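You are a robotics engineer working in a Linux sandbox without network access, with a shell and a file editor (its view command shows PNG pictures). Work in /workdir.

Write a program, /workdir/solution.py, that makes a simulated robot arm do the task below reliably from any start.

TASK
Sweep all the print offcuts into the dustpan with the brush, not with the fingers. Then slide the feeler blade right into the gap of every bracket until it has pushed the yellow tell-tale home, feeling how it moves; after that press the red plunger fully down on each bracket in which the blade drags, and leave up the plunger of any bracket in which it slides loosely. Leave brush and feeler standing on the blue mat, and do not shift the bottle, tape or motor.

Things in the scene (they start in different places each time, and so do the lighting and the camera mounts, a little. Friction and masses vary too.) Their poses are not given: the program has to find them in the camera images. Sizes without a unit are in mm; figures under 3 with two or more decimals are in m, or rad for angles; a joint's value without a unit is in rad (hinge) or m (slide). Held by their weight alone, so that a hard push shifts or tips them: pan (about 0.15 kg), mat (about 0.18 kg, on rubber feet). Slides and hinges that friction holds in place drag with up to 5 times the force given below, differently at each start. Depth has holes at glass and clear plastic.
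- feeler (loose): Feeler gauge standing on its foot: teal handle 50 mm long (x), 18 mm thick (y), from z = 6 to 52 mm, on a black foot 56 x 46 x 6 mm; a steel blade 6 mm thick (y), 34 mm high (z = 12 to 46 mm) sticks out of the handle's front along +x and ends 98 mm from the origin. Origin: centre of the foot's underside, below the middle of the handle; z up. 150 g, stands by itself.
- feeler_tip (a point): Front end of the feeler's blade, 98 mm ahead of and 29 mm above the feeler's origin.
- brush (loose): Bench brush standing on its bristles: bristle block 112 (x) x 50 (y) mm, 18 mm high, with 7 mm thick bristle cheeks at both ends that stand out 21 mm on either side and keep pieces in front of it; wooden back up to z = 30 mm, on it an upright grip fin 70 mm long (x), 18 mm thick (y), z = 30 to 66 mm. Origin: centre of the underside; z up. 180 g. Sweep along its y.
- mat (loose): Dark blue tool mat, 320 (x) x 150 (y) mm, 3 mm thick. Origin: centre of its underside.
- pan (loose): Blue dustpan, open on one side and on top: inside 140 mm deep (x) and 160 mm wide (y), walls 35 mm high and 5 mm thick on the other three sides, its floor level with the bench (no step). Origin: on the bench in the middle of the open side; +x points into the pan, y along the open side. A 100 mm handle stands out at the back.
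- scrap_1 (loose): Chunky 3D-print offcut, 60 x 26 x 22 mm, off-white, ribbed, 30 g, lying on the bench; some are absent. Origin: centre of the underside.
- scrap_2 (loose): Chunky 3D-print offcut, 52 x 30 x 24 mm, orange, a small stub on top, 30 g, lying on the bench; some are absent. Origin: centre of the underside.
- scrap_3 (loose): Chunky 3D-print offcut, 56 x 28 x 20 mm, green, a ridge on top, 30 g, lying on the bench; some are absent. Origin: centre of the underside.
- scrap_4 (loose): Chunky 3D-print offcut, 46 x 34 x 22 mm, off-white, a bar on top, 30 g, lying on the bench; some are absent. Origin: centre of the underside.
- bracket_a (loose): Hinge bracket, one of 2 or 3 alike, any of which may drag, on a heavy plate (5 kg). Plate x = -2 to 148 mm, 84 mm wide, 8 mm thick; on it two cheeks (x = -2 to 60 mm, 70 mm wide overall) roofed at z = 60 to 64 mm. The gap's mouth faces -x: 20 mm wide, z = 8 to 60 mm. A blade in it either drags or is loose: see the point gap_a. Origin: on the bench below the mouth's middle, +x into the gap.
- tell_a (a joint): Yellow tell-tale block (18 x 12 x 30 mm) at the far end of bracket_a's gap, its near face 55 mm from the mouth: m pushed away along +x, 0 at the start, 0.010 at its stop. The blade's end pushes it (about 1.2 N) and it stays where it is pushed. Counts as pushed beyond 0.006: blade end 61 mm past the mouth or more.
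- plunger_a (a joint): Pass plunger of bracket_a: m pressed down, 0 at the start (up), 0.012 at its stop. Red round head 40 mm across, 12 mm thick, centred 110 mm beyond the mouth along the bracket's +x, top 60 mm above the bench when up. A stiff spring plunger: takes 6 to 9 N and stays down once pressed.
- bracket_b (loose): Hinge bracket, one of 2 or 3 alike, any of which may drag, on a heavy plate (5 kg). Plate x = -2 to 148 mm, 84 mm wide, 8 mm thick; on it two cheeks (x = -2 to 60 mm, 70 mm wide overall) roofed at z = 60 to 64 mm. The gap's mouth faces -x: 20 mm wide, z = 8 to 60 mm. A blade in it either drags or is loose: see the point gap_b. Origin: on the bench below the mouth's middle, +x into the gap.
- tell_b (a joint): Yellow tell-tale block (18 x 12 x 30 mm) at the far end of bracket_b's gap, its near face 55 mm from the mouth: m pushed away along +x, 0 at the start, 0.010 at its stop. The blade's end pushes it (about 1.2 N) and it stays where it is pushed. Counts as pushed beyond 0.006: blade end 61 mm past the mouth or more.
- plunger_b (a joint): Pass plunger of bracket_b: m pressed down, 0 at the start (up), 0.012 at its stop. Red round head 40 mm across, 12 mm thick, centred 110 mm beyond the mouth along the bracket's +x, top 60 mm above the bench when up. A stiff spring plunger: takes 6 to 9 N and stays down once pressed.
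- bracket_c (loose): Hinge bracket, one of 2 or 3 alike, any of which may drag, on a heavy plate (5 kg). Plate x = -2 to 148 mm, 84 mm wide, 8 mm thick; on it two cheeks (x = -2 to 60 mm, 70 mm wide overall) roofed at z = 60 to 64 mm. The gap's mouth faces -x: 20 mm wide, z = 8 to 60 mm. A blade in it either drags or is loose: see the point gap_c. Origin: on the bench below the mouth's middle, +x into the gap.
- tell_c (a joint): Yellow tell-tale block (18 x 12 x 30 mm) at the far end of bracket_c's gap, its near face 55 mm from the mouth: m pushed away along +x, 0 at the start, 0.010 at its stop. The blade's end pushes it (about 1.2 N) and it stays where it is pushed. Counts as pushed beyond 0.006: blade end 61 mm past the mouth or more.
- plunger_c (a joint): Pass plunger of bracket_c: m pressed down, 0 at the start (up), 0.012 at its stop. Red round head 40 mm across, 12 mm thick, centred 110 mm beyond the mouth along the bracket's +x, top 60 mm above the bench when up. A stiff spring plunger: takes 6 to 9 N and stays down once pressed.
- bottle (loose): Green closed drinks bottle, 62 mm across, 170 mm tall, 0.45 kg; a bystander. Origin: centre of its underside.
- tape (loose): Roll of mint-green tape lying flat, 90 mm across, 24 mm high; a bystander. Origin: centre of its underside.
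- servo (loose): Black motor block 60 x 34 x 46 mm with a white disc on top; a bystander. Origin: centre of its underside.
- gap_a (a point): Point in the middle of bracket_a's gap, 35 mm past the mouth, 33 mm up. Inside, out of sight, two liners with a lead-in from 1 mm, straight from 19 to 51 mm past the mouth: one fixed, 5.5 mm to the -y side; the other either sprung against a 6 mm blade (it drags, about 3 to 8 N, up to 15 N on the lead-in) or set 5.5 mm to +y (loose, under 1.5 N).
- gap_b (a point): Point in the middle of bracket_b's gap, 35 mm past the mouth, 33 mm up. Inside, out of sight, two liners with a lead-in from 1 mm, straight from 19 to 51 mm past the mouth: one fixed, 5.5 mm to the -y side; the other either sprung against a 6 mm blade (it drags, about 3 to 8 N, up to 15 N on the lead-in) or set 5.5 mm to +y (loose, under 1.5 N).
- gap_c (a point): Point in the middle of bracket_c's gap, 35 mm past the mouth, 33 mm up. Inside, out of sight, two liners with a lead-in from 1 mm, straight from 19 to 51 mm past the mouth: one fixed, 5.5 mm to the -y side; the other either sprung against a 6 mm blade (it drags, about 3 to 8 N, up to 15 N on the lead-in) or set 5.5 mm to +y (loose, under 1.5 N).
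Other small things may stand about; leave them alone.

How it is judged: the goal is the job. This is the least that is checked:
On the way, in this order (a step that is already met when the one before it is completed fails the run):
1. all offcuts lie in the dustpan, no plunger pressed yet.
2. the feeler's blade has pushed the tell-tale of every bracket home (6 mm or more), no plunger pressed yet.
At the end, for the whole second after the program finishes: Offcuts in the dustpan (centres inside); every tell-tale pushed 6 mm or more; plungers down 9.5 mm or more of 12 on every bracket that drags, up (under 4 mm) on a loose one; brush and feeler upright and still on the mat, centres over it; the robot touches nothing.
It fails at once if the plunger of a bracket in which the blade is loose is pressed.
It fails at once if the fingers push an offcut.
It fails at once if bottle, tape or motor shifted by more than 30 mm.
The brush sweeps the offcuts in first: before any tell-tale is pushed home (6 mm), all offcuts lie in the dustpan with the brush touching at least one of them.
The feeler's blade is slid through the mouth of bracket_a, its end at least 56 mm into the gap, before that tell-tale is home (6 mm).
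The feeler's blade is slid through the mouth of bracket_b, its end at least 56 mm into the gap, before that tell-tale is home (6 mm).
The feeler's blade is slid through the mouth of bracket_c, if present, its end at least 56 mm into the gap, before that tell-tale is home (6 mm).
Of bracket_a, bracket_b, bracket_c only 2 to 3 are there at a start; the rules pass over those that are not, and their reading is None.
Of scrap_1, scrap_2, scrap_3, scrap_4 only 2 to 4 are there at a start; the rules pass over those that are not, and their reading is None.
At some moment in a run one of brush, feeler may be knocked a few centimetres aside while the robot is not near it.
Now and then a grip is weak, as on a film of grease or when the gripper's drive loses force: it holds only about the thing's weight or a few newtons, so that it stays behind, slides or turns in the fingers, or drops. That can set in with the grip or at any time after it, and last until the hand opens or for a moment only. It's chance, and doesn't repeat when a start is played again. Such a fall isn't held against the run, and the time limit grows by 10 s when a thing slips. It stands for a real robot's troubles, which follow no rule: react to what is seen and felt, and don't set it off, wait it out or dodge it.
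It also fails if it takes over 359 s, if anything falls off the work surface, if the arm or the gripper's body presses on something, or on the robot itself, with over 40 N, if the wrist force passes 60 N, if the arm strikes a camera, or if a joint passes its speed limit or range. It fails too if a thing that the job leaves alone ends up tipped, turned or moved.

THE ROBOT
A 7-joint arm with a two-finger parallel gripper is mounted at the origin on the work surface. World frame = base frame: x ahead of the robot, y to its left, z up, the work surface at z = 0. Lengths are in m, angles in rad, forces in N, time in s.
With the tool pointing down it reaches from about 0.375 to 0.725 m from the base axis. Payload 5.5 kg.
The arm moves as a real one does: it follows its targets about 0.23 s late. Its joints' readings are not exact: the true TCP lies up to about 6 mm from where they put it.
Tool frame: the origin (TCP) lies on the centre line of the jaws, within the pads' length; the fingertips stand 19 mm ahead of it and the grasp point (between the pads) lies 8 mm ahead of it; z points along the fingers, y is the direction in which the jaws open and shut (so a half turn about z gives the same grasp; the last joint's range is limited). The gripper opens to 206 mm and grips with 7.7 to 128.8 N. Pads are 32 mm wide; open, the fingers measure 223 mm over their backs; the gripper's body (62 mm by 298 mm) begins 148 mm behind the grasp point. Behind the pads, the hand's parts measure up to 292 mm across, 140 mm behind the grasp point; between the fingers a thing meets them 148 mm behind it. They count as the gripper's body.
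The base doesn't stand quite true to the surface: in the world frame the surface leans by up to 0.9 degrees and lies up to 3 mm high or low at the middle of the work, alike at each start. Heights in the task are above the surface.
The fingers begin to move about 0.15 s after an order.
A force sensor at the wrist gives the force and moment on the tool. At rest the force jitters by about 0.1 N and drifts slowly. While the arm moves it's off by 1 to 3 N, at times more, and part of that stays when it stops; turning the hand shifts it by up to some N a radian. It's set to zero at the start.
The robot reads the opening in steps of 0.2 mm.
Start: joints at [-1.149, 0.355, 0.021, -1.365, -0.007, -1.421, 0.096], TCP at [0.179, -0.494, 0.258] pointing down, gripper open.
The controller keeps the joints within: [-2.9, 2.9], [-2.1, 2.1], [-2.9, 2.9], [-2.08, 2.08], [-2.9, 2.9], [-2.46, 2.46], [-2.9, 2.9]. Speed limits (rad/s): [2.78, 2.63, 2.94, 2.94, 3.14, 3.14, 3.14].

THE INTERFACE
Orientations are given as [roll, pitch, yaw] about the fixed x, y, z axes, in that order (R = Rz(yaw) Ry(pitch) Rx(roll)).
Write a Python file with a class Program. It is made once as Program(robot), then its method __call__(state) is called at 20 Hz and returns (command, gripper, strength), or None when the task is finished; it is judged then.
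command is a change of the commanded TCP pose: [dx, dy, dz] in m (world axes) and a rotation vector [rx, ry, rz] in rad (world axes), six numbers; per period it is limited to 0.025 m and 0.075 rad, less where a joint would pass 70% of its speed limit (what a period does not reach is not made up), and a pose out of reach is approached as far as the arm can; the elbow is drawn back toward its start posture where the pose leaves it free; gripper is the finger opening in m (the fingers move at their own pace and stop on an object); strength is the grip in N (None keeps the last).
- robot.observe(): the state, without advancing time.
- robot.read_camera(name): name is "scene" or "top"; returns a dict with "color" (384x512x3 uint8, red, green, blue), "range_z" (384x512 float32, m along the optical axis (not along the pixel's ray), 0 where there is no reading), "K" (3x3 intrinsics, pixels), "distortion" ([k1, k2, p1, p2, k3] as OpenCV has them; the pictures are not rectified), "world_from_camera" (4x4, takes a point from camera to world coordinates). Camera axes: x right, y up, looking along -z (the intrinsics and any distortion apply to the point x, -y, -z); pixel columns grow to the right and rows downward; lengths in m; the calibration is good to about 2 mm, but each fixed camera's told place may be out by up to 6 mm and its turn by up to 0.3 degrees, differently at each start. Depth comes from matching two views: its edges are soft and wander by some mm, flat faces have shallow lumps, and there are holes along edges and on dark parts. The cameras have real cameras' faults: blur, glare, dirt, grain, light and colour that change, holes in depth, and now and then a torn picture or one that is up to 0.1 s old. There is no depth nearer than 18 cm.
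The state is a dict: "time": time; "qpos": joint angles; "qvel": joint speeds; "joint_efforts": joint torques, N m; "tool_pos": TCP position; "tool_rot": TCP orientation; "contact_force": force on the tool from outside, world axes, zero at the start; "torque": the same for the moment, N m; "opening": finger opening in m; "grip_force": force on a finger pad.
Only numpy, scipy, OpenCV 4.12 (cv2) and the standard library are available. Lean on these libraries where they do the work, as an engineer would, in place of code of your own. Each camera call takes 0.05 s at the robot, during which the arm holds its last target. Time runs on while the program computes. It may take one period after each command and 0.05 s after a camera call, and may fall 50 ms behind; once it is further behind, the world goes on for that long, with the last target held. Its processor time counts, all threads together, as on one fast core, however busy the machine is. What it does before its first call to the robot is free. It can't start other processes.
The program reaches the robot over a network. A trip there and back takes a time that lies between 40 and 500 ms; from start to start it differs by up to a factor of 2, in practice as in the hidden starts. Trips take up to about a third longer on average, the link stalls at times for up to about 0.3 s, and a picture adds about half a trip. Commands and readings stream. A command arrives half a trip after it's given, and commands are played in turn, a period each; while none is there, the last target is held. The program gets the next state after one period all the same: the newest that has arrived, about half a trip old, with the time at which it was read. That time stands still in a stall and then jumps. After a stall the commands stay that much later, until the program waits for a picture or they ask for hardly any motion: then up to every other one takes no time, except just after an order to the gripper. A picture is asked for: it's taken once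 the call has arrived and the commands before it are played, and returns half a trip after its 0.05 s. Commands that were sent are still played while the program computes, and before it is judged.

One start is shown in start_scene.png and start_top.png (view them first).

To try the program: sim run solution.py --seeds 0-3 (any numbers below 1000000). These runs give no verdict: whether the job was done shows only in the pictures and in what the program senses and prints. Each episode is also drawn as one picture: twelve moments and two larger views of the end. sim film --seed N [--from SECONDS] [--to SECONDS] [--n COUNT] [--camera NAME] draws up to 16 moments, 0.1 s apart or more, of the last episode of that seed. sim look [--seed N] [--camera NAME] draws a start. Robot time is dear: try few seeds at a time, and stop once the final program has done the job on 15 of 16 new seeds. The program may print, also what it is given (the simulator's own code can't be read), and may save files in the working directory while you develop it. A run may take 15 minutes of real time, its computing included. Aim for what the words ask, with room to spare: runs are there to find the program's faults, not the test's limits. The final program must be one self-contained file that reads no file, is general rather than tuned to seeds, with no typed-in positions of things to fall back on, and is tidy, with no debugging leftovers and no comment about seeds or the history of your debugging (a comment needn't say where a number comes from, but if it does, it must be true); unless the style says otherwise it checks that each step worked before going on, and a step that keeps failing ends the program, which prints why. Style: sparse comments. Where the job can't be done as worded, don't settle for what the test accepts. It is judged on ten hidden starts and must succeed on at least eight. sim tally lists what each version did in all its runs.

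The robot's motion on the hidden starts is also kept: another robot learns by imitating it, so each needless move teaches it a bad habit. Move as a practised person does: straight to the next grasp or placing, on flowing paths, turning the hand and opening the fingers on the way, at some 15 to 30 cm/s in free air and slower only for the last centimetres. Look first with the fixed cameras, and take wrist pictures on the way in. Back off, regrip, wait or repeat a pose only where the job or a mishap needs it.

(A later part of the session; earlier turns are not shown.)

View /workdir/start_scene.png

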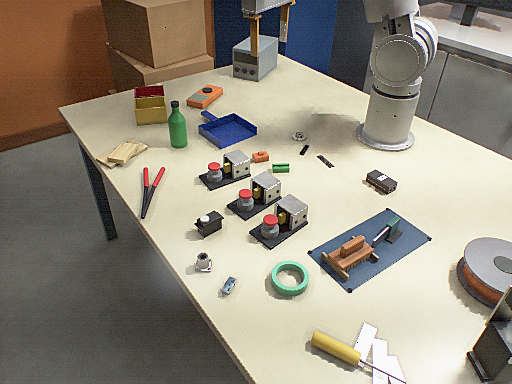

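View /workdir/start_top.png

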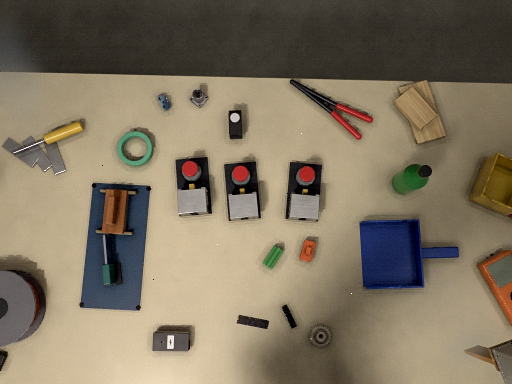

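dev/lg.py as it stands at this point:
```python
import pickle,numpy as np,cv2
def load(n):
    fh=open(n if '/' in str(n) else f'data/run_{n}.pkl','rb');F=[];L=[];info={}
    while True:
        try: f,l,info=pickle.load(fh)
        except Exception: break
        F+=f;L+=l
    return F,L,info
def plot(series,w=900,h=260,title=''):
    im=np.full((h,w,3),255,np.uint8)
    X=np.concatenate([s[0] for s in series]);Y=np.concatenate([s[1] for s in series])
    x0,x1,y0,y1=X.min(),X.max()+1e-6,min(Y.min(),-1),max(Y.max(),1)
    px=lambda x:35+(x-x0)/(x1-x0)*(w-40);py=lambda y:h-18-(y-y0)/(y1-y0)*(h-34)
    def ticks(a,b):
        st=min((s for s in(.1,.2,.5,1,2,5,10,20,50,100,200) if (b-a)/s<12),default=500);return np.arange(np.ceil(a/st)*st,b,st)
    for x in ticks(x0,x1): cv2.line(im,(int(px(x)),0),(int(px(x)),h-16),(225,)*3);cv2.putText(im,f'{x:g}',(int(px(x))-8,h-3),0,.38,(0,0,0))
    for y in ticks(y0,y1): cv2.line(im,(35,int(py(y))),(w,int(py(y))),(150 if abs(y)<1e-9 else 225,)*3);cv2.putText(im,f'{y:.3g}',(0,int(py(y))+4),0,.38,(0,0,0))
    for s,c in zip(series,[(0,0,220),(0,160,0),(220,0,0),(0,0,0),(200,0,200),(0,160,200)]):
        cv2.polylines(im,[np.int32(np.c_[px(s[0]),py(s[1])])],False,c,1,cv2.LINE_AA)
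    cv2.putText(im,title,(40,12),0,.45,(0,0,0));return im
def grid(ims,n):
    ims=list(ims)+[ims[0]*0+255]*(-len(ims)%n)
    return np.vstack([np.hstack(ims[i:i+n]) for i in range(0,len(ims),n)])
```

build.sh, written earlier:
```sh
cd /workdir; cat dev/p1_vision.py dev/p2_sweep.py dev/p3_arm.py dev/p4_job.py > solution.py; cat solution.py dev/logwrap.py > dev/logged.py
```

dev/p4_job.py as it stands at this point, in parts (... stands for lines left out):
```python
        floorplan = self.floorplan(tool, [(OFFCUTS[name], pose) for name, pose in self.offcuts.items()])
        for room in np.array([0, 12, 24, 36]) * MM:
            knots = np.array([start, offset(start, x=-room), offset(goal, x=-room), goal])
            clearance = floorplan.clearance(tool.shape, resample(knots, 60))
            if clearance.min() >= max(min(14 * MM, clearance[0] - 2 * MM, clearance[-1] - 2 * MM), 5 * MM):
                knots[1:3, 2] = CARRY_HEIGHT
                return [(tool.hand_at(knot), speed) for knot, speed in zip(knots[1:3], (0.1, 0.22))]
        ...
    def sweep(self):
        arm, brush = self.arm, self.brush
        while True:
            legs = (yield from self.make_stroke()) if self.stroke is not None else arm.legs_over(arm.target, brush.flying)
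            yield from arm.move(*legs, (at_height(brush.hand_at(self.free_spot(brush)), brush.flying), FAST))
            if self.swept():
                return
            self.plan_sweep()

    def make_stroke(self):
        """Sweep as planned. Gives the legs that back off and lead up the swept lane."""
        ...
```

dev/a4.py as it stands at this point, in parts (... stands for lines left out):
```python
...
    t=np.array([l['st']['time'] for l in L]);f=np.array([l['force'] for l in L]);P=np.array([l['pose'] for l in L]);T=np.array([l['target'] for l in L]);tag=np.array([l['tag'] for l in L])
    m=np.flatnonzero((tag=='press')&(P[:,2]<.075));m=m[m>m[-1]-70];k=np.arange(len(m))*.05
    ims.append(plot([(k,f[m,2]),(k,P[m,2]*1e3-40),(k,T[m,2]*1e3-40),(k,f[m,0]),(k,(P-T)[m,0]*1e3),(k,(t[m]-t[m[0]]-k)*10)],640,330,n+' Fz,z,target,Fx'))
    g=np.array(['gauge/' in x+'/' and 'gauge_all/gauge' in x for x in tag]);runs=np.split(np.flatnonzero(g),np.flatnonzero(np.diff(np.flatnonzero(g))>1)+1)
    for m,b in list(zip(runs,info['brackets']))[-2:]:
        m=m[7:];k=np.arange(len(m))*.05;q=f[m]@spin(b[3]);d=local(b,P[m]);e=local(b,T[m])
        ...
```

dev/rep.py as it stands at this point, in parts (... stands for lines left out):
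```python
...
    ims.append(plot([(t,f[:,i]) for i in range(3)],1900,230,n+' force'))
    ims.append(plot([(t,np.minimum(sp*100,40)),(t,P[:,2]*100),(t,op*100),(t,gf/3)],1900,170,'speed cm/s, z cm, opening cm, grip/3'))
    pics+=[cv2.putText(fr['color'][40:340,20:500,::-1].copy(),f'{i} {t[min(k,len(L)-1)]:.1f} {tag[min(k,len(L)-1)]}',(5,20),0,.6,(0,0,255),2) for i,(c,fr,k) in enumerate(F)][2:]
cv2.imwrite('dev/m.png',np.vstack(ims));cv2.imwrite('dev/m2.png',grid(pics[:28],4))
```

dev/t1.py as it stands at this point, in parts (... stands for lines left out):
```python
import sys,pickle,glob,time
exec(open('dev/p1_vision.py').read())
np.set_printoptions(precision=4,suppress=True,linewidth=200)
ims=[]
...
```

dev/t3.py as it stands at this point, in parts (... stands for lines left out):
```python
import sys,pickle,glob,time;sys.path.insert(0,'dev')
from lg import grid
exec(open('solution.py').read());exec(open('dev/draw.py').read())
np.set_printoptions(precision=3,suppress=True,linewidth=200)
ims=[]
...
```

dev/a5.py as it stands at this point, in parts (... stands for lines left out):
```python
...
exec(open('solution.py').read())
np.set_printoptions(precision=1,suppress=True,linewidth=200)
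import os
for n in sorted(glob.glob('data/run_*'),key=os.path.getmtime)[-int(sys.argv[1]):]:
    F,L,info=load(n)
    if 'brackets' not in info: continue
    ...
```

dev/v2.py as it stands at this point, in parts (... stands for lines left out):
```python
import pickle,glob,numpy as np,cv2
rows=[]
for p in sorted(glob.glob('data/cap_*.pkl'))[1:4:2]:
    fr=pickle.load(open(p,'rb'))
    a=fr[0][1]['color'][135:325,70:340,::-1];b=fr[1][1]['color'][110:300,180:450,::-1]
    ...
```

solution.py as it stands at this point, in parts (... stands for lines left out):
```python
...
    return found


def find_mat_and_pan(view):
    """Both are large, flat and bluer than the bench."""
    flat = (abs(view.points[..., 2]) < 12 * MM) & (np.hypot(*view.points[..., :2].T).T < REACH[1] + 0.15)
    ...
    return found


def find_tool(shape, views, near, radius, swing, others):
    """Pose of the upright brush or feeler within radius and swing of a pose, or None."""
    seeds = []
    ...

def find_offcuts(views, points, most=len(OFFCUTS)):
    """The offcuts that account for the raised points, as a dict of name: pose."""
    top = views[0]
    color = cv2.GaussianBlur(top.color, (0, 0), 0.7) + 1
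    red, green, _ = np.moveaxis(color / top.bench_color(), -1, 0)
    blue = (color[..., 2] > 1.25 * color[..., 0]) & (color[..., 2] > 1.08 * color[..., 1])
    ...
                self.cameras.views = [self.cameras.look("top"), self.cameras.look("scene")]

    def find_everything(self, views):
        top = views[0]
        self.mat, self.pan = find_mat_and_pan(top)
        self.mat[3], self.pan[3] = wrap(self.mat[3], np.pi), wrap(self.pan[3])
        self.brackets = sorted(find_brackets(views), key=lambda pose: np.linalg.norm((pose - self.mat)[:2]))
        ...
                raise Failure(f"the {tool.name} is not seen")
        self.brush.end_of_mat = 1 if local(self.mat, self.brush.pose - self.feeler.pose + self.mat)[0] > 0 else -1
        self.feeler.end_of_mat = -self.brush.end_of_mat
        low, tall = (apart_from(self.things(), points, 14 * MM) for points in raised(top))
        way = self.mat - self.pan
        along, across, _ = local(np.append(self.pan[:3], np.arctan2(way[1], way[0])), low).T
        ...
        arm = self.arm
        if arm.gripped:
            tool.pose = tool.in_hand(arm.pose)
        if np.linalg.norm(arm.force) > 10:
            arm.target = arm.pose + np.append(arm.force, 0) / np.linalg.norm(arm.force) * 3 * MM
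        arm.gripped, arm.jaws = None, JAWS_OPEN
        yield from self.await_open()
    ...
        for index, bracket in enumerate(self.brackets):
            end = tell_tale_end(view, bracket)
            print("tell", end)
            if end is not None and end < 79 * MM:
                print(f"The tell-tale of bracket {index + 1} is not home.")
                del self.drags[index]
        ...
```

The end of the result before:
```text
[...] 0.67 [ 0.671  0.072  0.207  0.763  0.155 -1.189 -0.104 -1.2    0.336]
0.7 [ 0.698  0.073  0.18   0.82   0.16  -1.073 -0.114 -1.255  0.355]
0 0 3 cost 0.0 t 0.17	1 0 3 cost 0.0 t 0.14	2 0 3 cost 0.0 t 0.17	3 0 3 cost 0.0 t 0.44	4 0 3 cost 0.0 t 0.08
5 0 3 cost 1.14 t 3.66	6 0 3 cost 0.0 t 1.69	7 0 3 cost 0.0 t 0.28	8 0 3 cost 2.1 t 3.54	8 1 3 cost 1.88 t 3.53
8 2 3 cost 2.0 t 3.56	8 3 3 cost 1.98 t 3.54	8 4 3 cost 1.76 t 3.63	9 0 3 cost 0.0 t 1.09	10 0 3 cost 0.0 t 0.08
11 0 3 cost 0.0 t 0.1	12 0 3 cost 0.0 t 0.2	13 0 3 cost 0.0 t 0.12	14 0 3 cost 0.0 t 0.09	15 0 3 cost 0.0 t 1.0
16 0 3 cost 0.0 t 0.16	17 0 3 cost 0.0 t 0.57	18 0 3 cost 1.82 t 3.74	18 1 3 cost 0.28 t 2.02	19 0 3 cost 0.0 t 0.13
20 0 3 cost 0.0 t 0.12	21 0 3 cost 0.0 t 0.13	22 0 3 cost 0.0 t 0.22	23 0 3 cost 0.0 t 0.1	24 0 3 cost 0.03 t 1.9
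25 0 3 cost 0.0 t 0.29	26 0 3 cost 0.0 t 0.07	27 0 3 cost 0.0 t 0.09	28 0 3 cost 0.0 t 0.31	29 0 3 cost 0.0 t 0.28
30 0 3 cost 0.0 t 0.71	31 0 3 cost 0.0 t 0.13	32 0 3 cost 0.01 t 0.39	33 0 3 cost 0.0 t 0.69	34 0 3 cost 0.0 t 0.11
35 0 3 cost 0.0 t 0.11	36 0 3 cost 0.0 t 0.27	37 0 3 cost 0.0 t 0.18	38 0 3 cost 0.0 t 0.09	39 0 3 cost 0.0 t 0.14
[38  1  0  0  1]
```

```bash
cd /workdir; python3 - <<'E'
s=open('dev/p4_job.py').read()
s=s.replace('''            clearance = floorplan.clearance(tool.shape, resample(knots, 60))
''','''            poses = resample(knots, 60)
            if np.hypot(poses[:, 0], poses[:, 1]).min() < REACH[0] + 0.01:
                break
            clearance = floorplan.clearance(tool.shape, poses)
''')
open('dev/p4_job.py','w').write(s)
E
cat > dev/inject.py <<'E'

import os as _os
_L=Program
class Program(_L):
    def __init__(s,robot):
        super().__init__(robot);s.t0=None;s.n=0
        for i,name in enumerate(SCEN):
            try: _os.mkdir(f'/workdir/data/lock/{i}');s.sc=name;break
            except FileExistsError: pass
        print('SCENARIO',s.sc)
    def __call__(s,st):
        out=super().__call__(st)
        if out is None: return out
        p=s.p;a=p.arm;tag=s.log[-1]['tag'];kind,dur=s.sc
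        fx=a.force[0]
        go={'in':'gauge/' in tag and 'gauge_all/gauge' in tag and fx<-5,
            'out':'gauge_all/gauge' in tag and fx<-16,
            'carry':'gauge_all/move' in tag and a.pose[1]<.27,
            'return':'put_back' in tag and p.drags and -.05<a.pose[1],
            'sweep':'make_stroke' in tag and a.pose[1]<-.02 and a.pose[2]<.06,
            'fly':'make_stroke' in tag and a.pose[1]<.29 and a.pose[2]>.1,
            'back':tag.startswith('use/sweep/move') and a.pose[1]>.0}[kind]
        if s.t0 is None and go: s.t0=st['time'];print('inject at',s.t0)
        if s.t0 is not None:
            s.n+=1
            if s.n*.05<=dur and out[1]==0: return out[0],.0195,out[2]
        return out
E
cat > dev/inj.sh <<'E'
cd /workdir; sh dev/build.sh; rm -rf data/lock; mkdir data/lock; (cat dev/logged.py; echo "SCEN=$1"; cat dev/inject.py) > dev/injected.py; sim run dev/injected.py --seeds $2 | grep -v -e printed -e drawn -e '^     0' -e calib
E
sh dev/inj.sh "[('in',1.5),('out',1.3),('carry',.6),('sweep',1.5),('fly',.5),('out',.5),('back',.5),('in',.3)]" 31-38
```

```text
seed 31: ran (65.38 s, 0.59 s of it while the program computed)
  peaks (forces smoothed over 0.04 s; joint_speed as a share of its limit): {'wrist_N': 59.37, 'joint_speed': 0.27}
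    SCENARIO ('in', 1.5)
    log 88566041
    inject at 24.225
    stop 69.3 4.9
    Taking the feeler again: it ran into something.
    Taking the feeler again: it ran into something.
    Taking the feeler again: it slipped in the fingers.
    Taking the feeler again: it ran into something.
    Taking the feeler again: it ran into something.
    Taking the feeler again: it ran into something.
    Stopped: the feeler keeps coming to grief.
seed 32: ran (68.7 s, 1.89 s of it while the program computed)
  peaks (forces smoothed over 0.04 s; joint_speed as a share of its limit): {'wrist_N': 59.55, 'joint_speed': 0.27}
    SCENARIO ('out', 1.3)
    log 56871775
    inject at 25.675
    Taking the feeler again: it ran into something.
    Taking the feeler again: it gave way before the blade was home.
    Taking the feeler again: it ran into something.
    Taking the feeler again: it ran into something.
    Taking the feeler again: it ran into something.
    Taking the feeler again: it ran into something.
    Stopped: the feeler keeps coming to grief.
seed 33: ran (68.76 s, 1.35 s of it while the program computed)
  peaks (forces smoothed over 0.04 s; joint_speed as a share of its limit): {'wrist_N': 35.95, 'joint_speed': 0.28}
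    SCENARIO ('carry', 0.6)
    log 76397961
    inject at 23.375
    Taking the feeler again: it ran into something.
    stop 65.4 22.1
    drag [ 8.2 12.4] lean [-3.3  2.7]
    Bracket 1 drags.
    stop 65.1 18.4
    drag [10.8 12.2] lean [0.7 3.2]
    Bracket 2 drags.
    stop 64.6 7.1
    drag [ 2.2 -0.3] lean [ 4.6 -0.2]
    Bracket 3 is loose.
    tell 0.084
    tell 0.083
    tell 0.084
    press 0.0637509901044005 0.00011010864579831525 11.881537876372597
    press 0.06388943643450695 -0.00011865106283025229 13.569121878876212
    Done.
seed 34: ran (53.28 s, 0.62 s of it while the program computed)
  peaks (forces smoothed over 0.04 s; joint_speed as a share of its limit): {'wrist_N': 28.18, 'joint_speed': 0.28}
    SCENARIO ('sweep', 1.5)
    log 84732500
    inject at 10.8333
    stop 64.3 18.2
    drag [ 9.6 14.5] lean [-2.8  4.5]
    Bracket 1 drags.
    stop 62.9 17.9
    drag [13.  6.] lean [ 3.6 -8.6]
    Bracket 2 drags.
    tell 0.083
    tell 0.083
    press 0.06184861165691885 -0.00030380538726287876 12.530944792298586
    press 0.06163087652994985 -0.00035201857662875424 13.324203437894333
    Done.
seed 35: stopped at 9.73 s: the force at the wrist passed 60 N (9.73 s, 0.69 s of it while the program computed)
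  peaks (forces smoothed over 0.04 s; joint_speed as a share of its limit): {'wrist_N': 90.87, 'joint_speed': 0.29}
    SCENARIO ('fly', 0.5)
    log 86032597
    inject at 8.7917
seed 36: ran (70.03 s, 0.38 s of it while the program computed)
  peaks (forces smoothed over 0.04 s; joint_speed as a share of its limit): {'wrist_N': 27.99, 'joint_speed': 0.27}
    SCENARIO ('out', 0.5)
    log 85354893
    inject at 24.4917
    stop 69.4 6.3
    drag [ 9.6 14.1] lean [-3.1  3.9]
    Bracket 1 drags.
    stop 72.0 18.9
    drag [13.1 12.6] lean [3.3 2.6]
    Bracket 2 drags.
    stop 70.6 6.4
    drag [1.2 4.9] lean [1.7 8.3]
    stop 70.6 4.2
    drag [0.  0.6] lean [0.3 1.6]
    Bracket 3 is loose.
    tell 0.081
    tell 0.083
    tell 0.083
    press 0.06211088098407848 -0.00025623476906191933 14.077556752804965
    press 0.06190688795192505 -4.040073936603661e-05 12.894040311605735
    The brush has been knocked aside.
    Done.
seed 37: ran (2.98 s)
  peaks (forces smoothed over 0.04 s; joint_speed as a share of its limit): {'wrist_N': 0.04, 'joint_speed': 0.0}
    SCENARIO ('back', 0.5)
    Stopped: the mat is not seen.
    log 111367176
seed 38: ran (61.94 s, 0.57 s of it while the program computed)
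  peaks (forces smoothed over 0.04 s; joint_speed as a share of its limit): {'wrist_N': 52.93, 'joint_speed': 0.28}
    SCENARIO ('in', 0.3)
    log 83691456
    inject at 22.8667
    Taking the feeler again: it gave way before the blade was home.
    Taking the feeler again: it ran into something.
    Taking the feeler again: it ran into something.
    Taking the feeler again: it ran into something.
    Taking the feeler again: it ran into something.
    Taking the feeler again: it ran into something.
    Stopped: the feeler keeps coming to grief.
8 run
```

```bash
cd /workdir; python3 dev/rep.py 88566041 83691456 86032597 76397961; python3 - <<'E'
import sys;sys.path.insert(0,'dev')
from lg import *
ims=[]
for n,idx in((88566041,range(7,15)),(83691456,range(7,11))):
    F,L,info=load(n)
    for i in idx:
        c,f,k=F[i];im=f['color'][...,::-1];im=im[130:300,120:340] if c=='top' else im[110:280,190:410]
        ims.append(cv2.putText(cv2.resize(im,None,fx=2.2,fy=2.2,interpolation=cv2.INTER_CUBIC),f"{n} {i} {L[min(k,len(L)-1)]['st']['time']:.1f}",(5,20),0,.6,(0,0,255),2))
F,L,info=load(111367176)
ims+=[cv2.resize(f['color'][...,::-1],ims[0].shape[1::-1]) for c,f,k in F[:4]]
cv2.imwrite('dev/m2.png',grid(ims,4))
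E
sim film --seed 35 --from 8.2 --to 9.73 --n 12 --camera scene
```

View /workdir/dev/m.png

View /workdir/dev/m2.png

```text
picture: /workdir/pics/part_3_35.png
```

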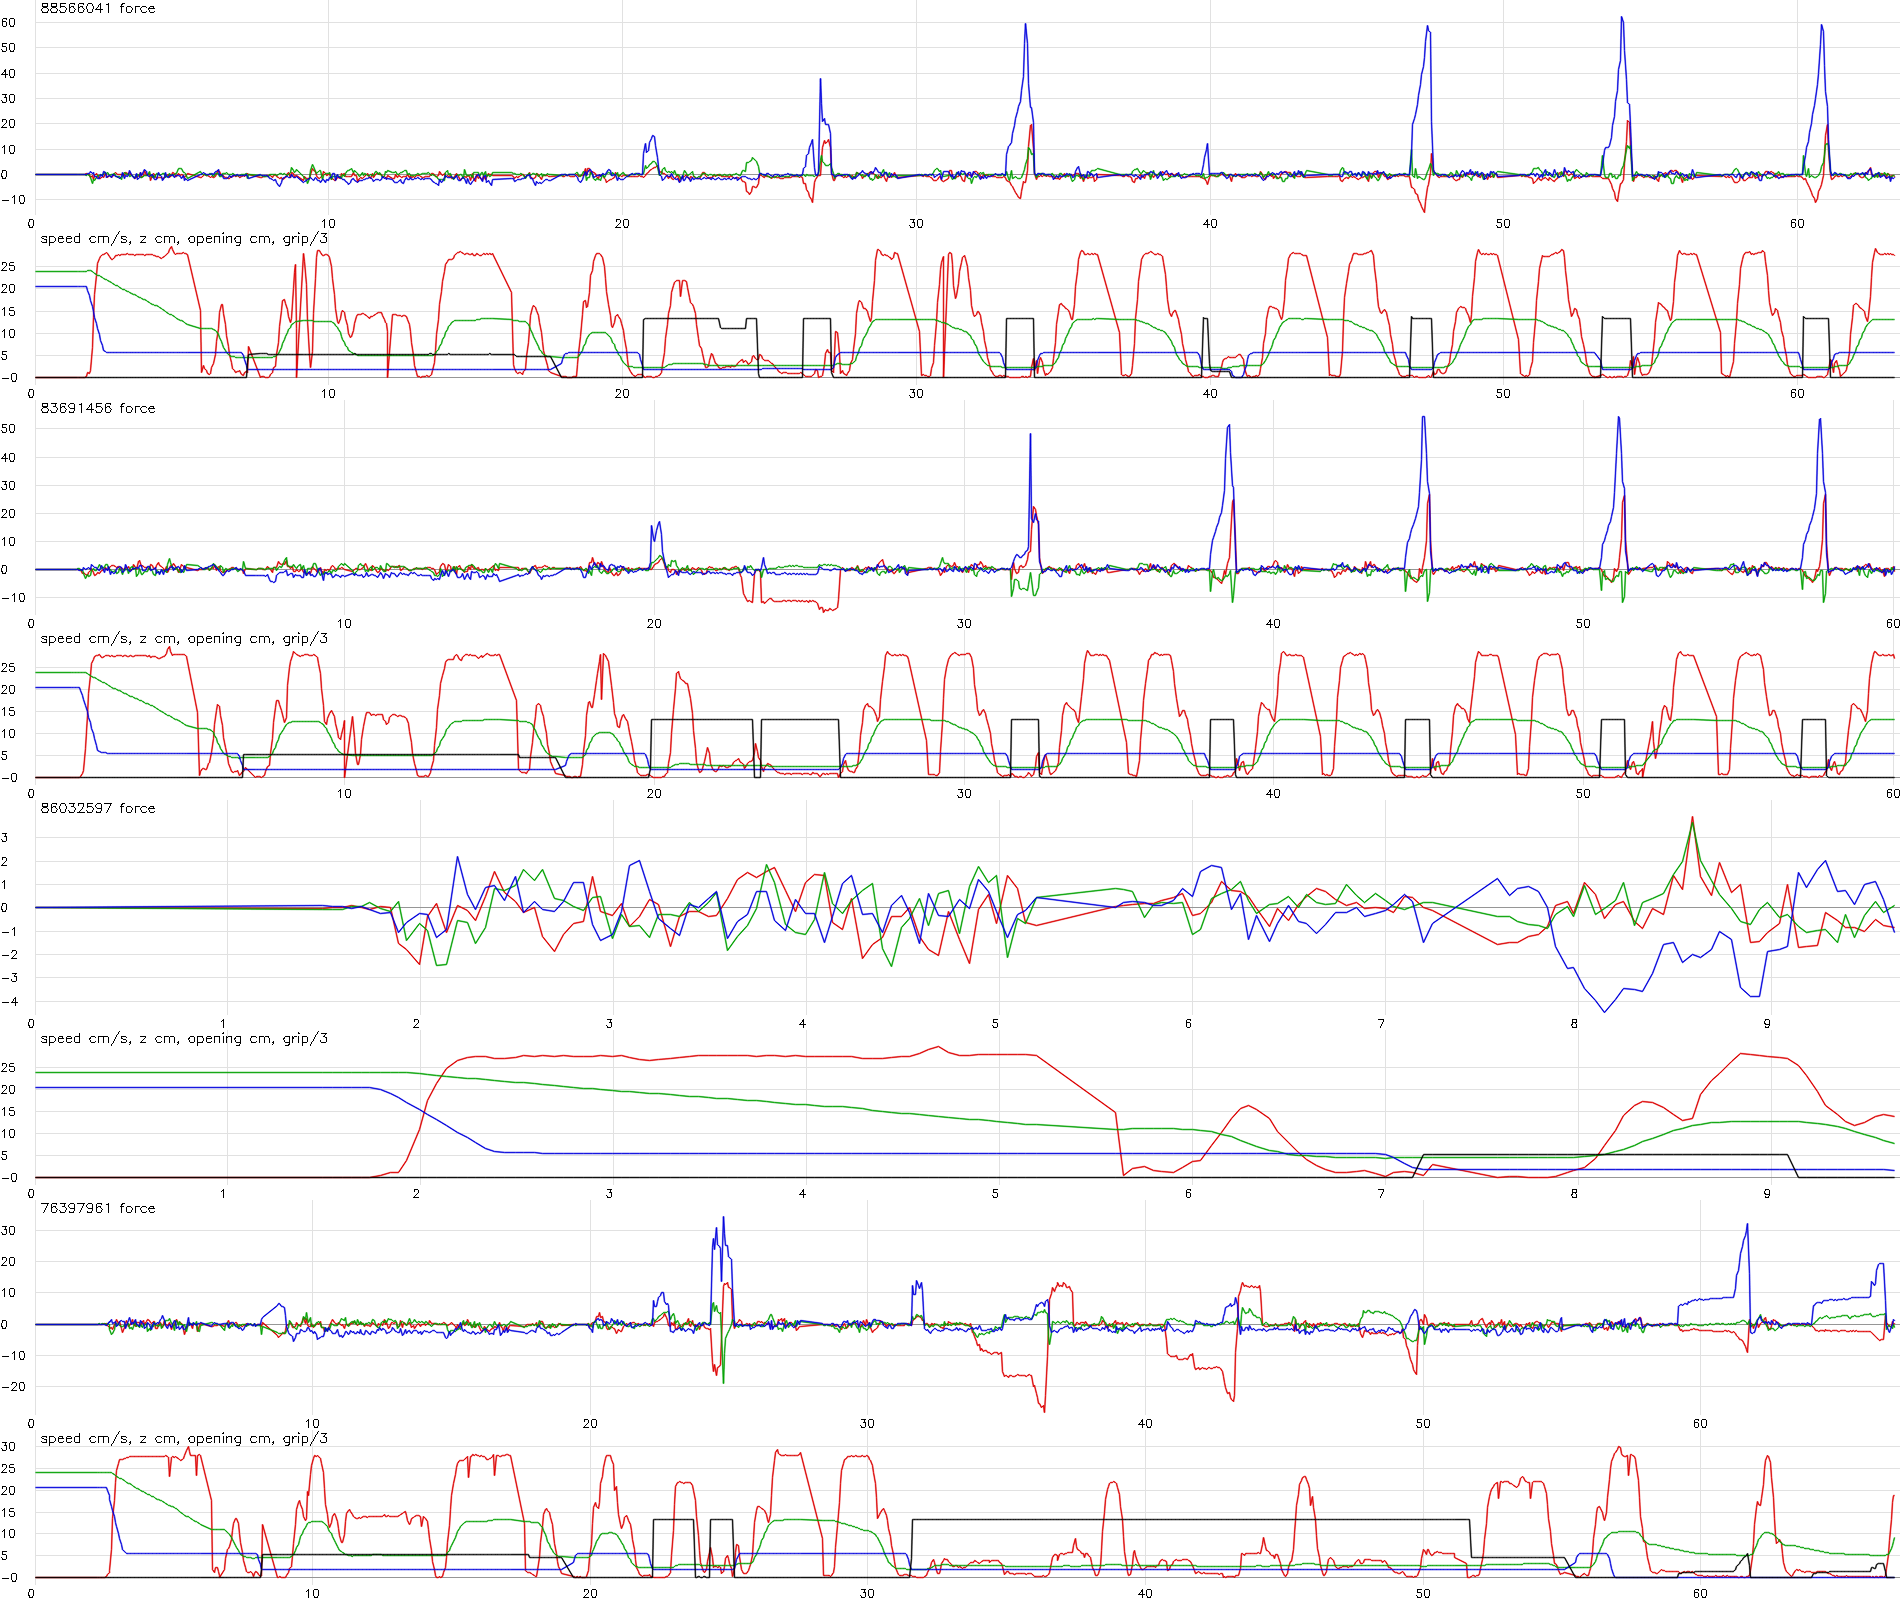

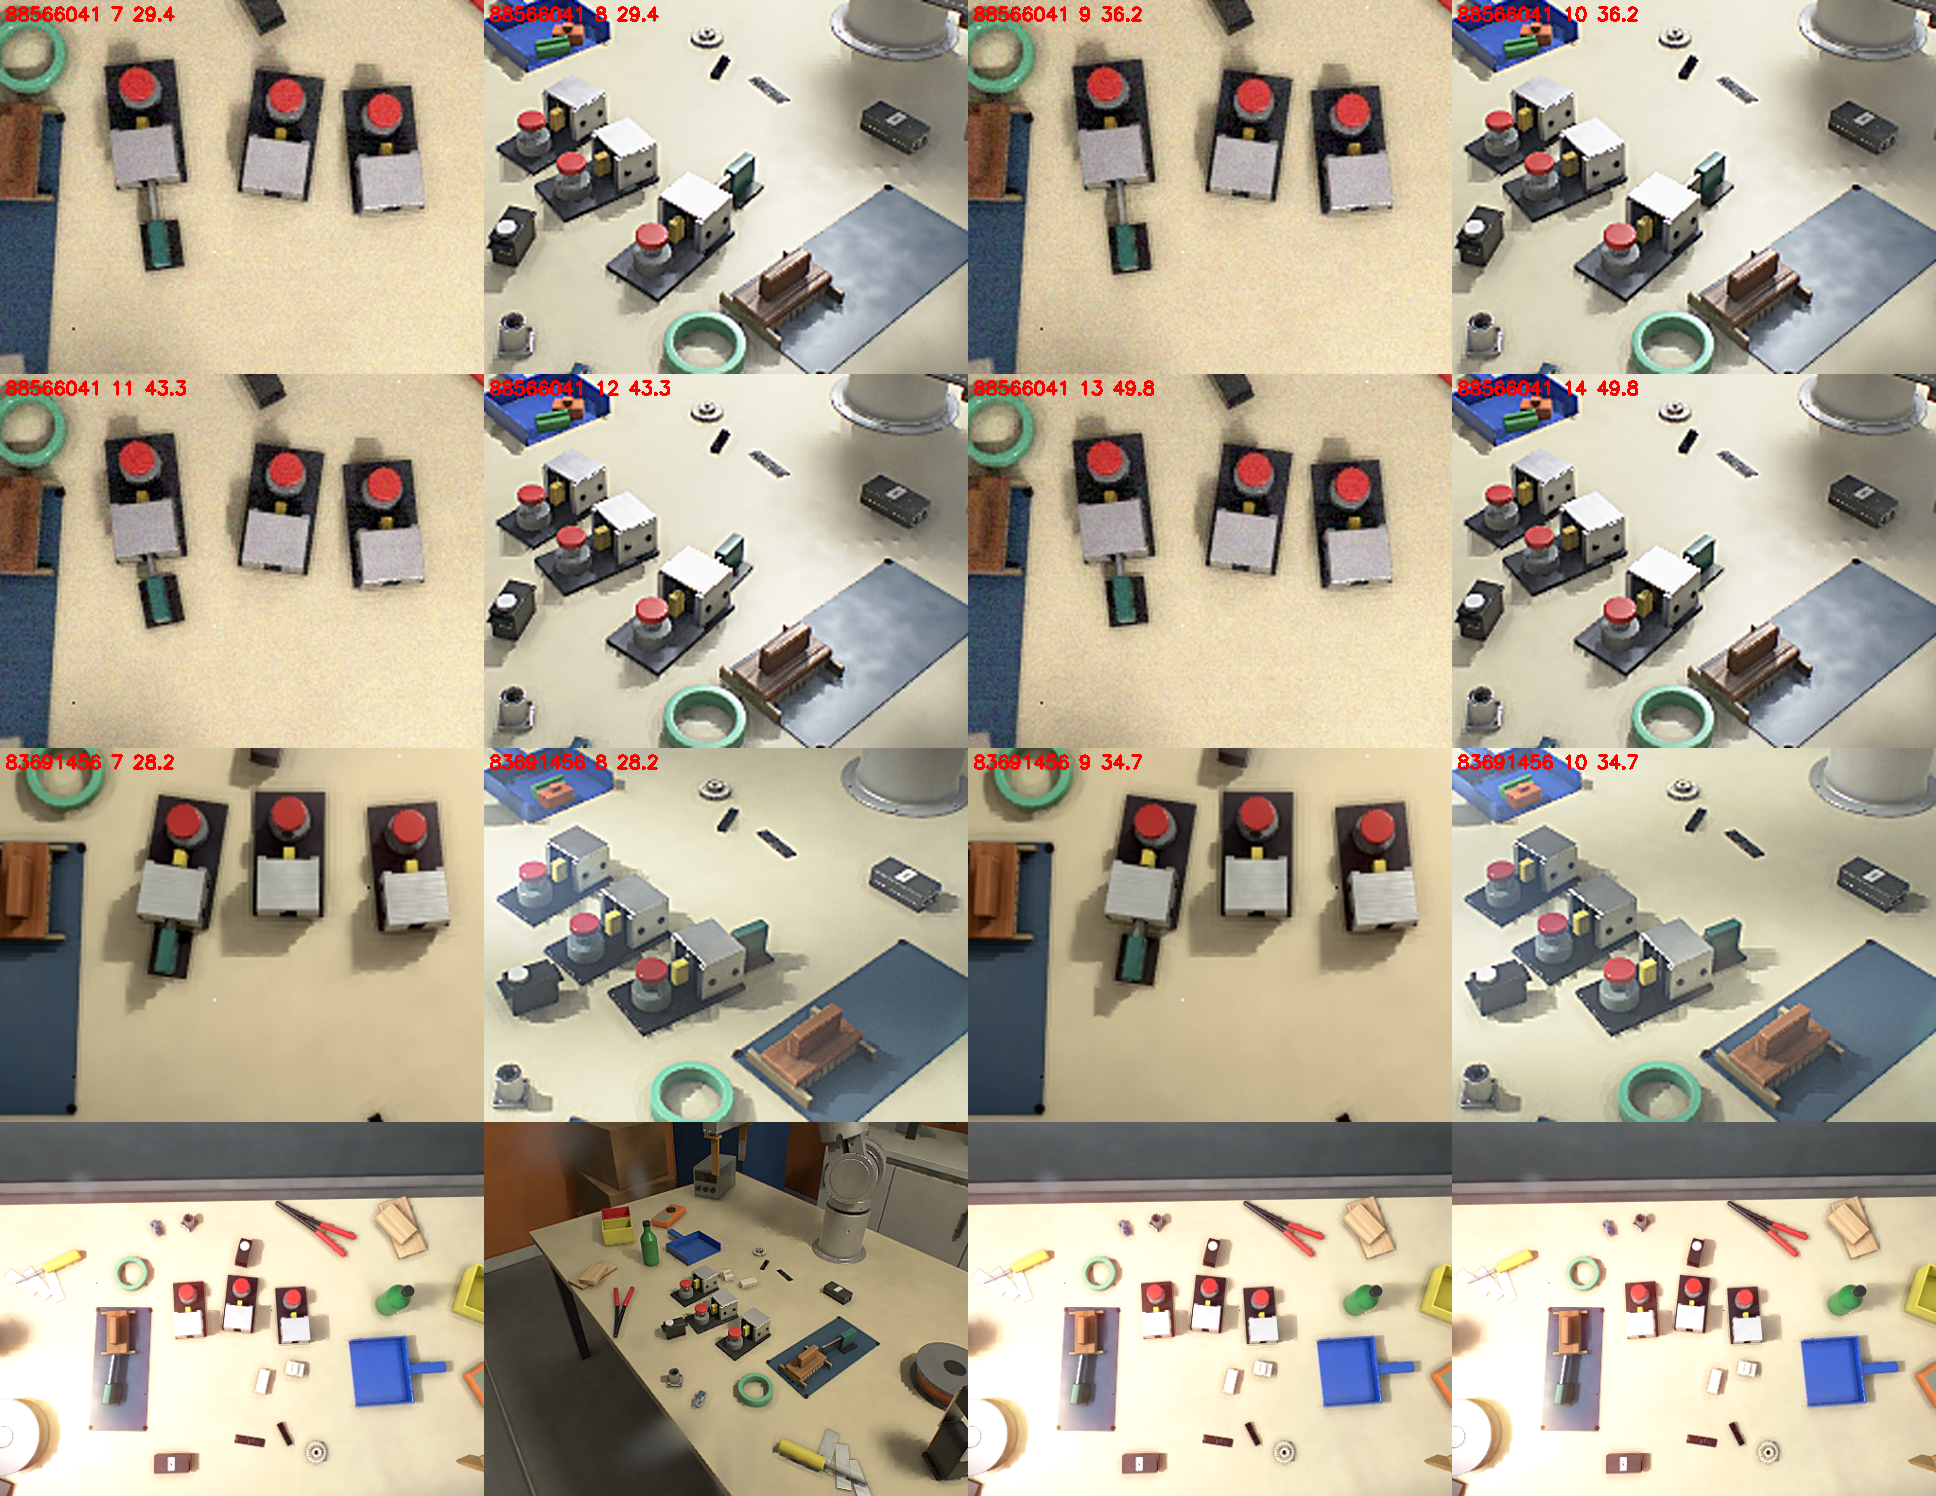

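```bash
cd /workdir; python3 - <<'E'
s=open('dev/p1_vision.py').read()
a=s.index("def find_mat_and_pan");b=s.index("def find_tool")
s=s[:a]+'''def flat_patches(view):
    """(middle pose, length, width in mm) of large flat areas that are bluer or darker than the bench."""
    flat = (abs(view.points[..., 2]) < 12 * MM) & (np.hypot(view.points[..., 0], view.points[..., 1]) < REACH[1] + 0.15)
    red, green, blue = cv2.split(np.float32((cv2.GaussianBlur(view.color, (0, 0), 1) + 4) / view.bench_color()))
    masks = [blue > ratio * red for ratio in (1.1, 1.22, 1.45, 1.85)] + [green < level for level in (0.5, 0.7, 0.9)]
    for mask in masks:
        mask = cv2.morphologyEx(np.uint8(flat & mask), cv2.MORPH_CLOSE, np.ones((3, 3)))
        _, labels, stats, _ = cv2.connectedComponentsWithStats(cv2.morphologyEx(mask, cv2.MORPH_OPEN, np.ones((5, 5))))
        for label in 1 + np.flatnonzero(stats[1:, cv2.CC_STAT_AREA] > 700):
            (x, y), sides, angle = cv2.minAreaRect(view.points[(labels == label) & flat][:, :2] / MM)
            yield np.array([x * MM, y * MM, 0, np.radians(angle + 90 * (sides[1] > sides[0]))]), max(sides), min(sides)


def find_mat_and_pan(views):
    mats, pans = [], []
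    for middle, long, wide in itertools.chain(*map(flat_patches, views)):
        if 280 < long < 360 and 120 < wide < 190:
            mats.append(middle)
        elif long < 190 and wide > 110:
            pans += [offset(offset(middle, yaw=k * np.pi / 2), x=-0.068) for k in range(4)]
    if pans:
        pans = np.array(pans)[np.argsort(-views[0].depth_score(PAN, pans))[:4]]
    found = []
    for name, shape, guesses in (("mat", MAT, mats), ("dustpan", PAN, pans)):
        fits = [refine(shape, pose, views[:1], 12 * MM, 0.08, first=4) for pose in guesses[:5]]
        pose, score = max(fits, key=lambda fit: fit[1], default=(None, 0))
        if score < 0.3:
            raise Failure(f"the {name} is not seen")
        found.append(pose)
    return found


'''+s[b:]
open('dev/p1_vision.py','w').write(s)

s=open('dev/p4_job.py').read()
s=s.replace("find_mat_and_pan(top)","find_mat_and_pan(views)").replace("apart_from(self.things(), points, 14 * MM) for points in raised(top))","apart_from(self.things(), points, 14 * MM) for points in raised(views[0]))").replace("        top = views[0]\n","")
s=s.replace("end < 79 * MM","end < 80.5 * MM")
s=s.replace('''        if np.linalg.norm(arm.force) > 10:
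''','''        if arm.pose[2] > 0.06:
            arm.target = at_height(arm.target, max(arm.target[2], arm.pose[2] + 10 * MM))
        elif np.linalg.norm(arm.force) > 10:
''')
open('dev/p4_job.py','w').write(s)
E
sh dev/build.sh
cat > dev/t4.py <<'E'
import sys,glob,time;sys.path.insert(0,'dev')
from lg import *
exec(open('solution.py').read());exec(open('dev/draw.py').read())
from multiprocessing import Pool
def one(p):
    fr=pickle.load(open(p,'rb')) if 'cap_' in p else [(c,f) for c,f,k in load(p)[0][:3]]
    P=Program(Fake(fr));P.cameras=Cameras(P.robot)
    try: P.find_everything(P.cameras.views)
    except Failure as e: print(p,e);return
    top=P.cameras.views[0]
    th=P.things()+[(MAT,P.mat)]+[(OFFCUTS[n],q) for n,q in P.offcuts.items()]
    sc=[round(float(top.edge_scorer(s,q)([q])[0]),2) for s,q in((MAT,P.mat),(PAN,P.pan))]
    return cv2.putText(draw(top,th,(150,320,70,440),2).copy(),f'{p[5:-4]} {sc}',(5,330),0,.7,(0,0,255),2)
fs=sorted(glob.glob('data/run_*'),key=__import__('os').path.getmtime)[-int(sys.argv[1]):]+(sorted(glob.glob('data/cap_*')) if len(sys.argv)>2 else [])
ims=[i for i in Pool(4).map(one,fs) if i is not None]
cv2.imwrite('dev/m.png',grid(ims[:21],3))
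if len(ims)>21: cv2.imwrite('dev/m2.png',grid(ims[21:42],3))
E
python3 dev/t4.py 21 caps
(cat solution.py; cat <<'E'
class Program(Program):
    def job(self):
        self.survey();a=self.arm
        for tool in self.tools:
            tool.strength=12
            yield from self.pick(tool)
            a.gripped=None;out=[]
            for i in range(50):
                a.target=offset(a.target,z=-.00016);yield
                out.append(round(float(a.force[2])))
            print(tool.name,out[::3]);a.jaws=JAWS_OPEN
            yield from self.await_open()
E
) > dev/mu.py; sim run dev/mu.py --seeds 40-41
```

View /workdir/dev/m.png

```text
seed 40: ran (15.81 s, 0.23 s of it while the program computed)
  peaks (forces smoothed over 0.04 s; joint_speed as a share of its limit): {'wrist_N': 31.35, 'joint_speed': 0.26}
  printed:
    calib 0.001500000000000025 [0.12 0.12 0.11 0.11 0.11 0.12 0.15 0.18 0.19 0.17 0.14 0.12 0.1  0.1
     0.1 ]
    brush [7, 7, 9, 16, 21, 19, 19, 20, 20, 20, 20, 20, 20, 20, 20, 20, 19]
    feeler [11, 14, 20, 20, 20, 20, 19, 20, 20, 19, 20, 19, 20, 20, 20, 20, 20]
seed 41: ran (16.52 s, 0.37 s of it while the program computed)
  peaks (forces smoothed over 0.04 s; joint_speed as a share of its limit): {'wrist_N': 20.15, 'joint_speed': 0.27}
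  printed:
    calib 0.00400000000000003 [0.18 0.2  0.19 0.16 0.15 0.16 0.17 0.21 0.26 0.27 0.25 0.21 0.18 0.16
     0.14]
    brush [7, 8, 9, 15, 19, 19, 19, 19, 19, 19, 19, 19, 19, 19, 19, 19, 19]
    feeler [-1, -2, -2, -1, 2, 11, 18, 18, 18, 18, 19, 19, 19, 19, 19, 19, 19]
seed 40 drawn, picture: /workdir/pics/film_47_40.png
seed 41 drawn, picture: /workdir/pics/film_47_41.png
2 run
```

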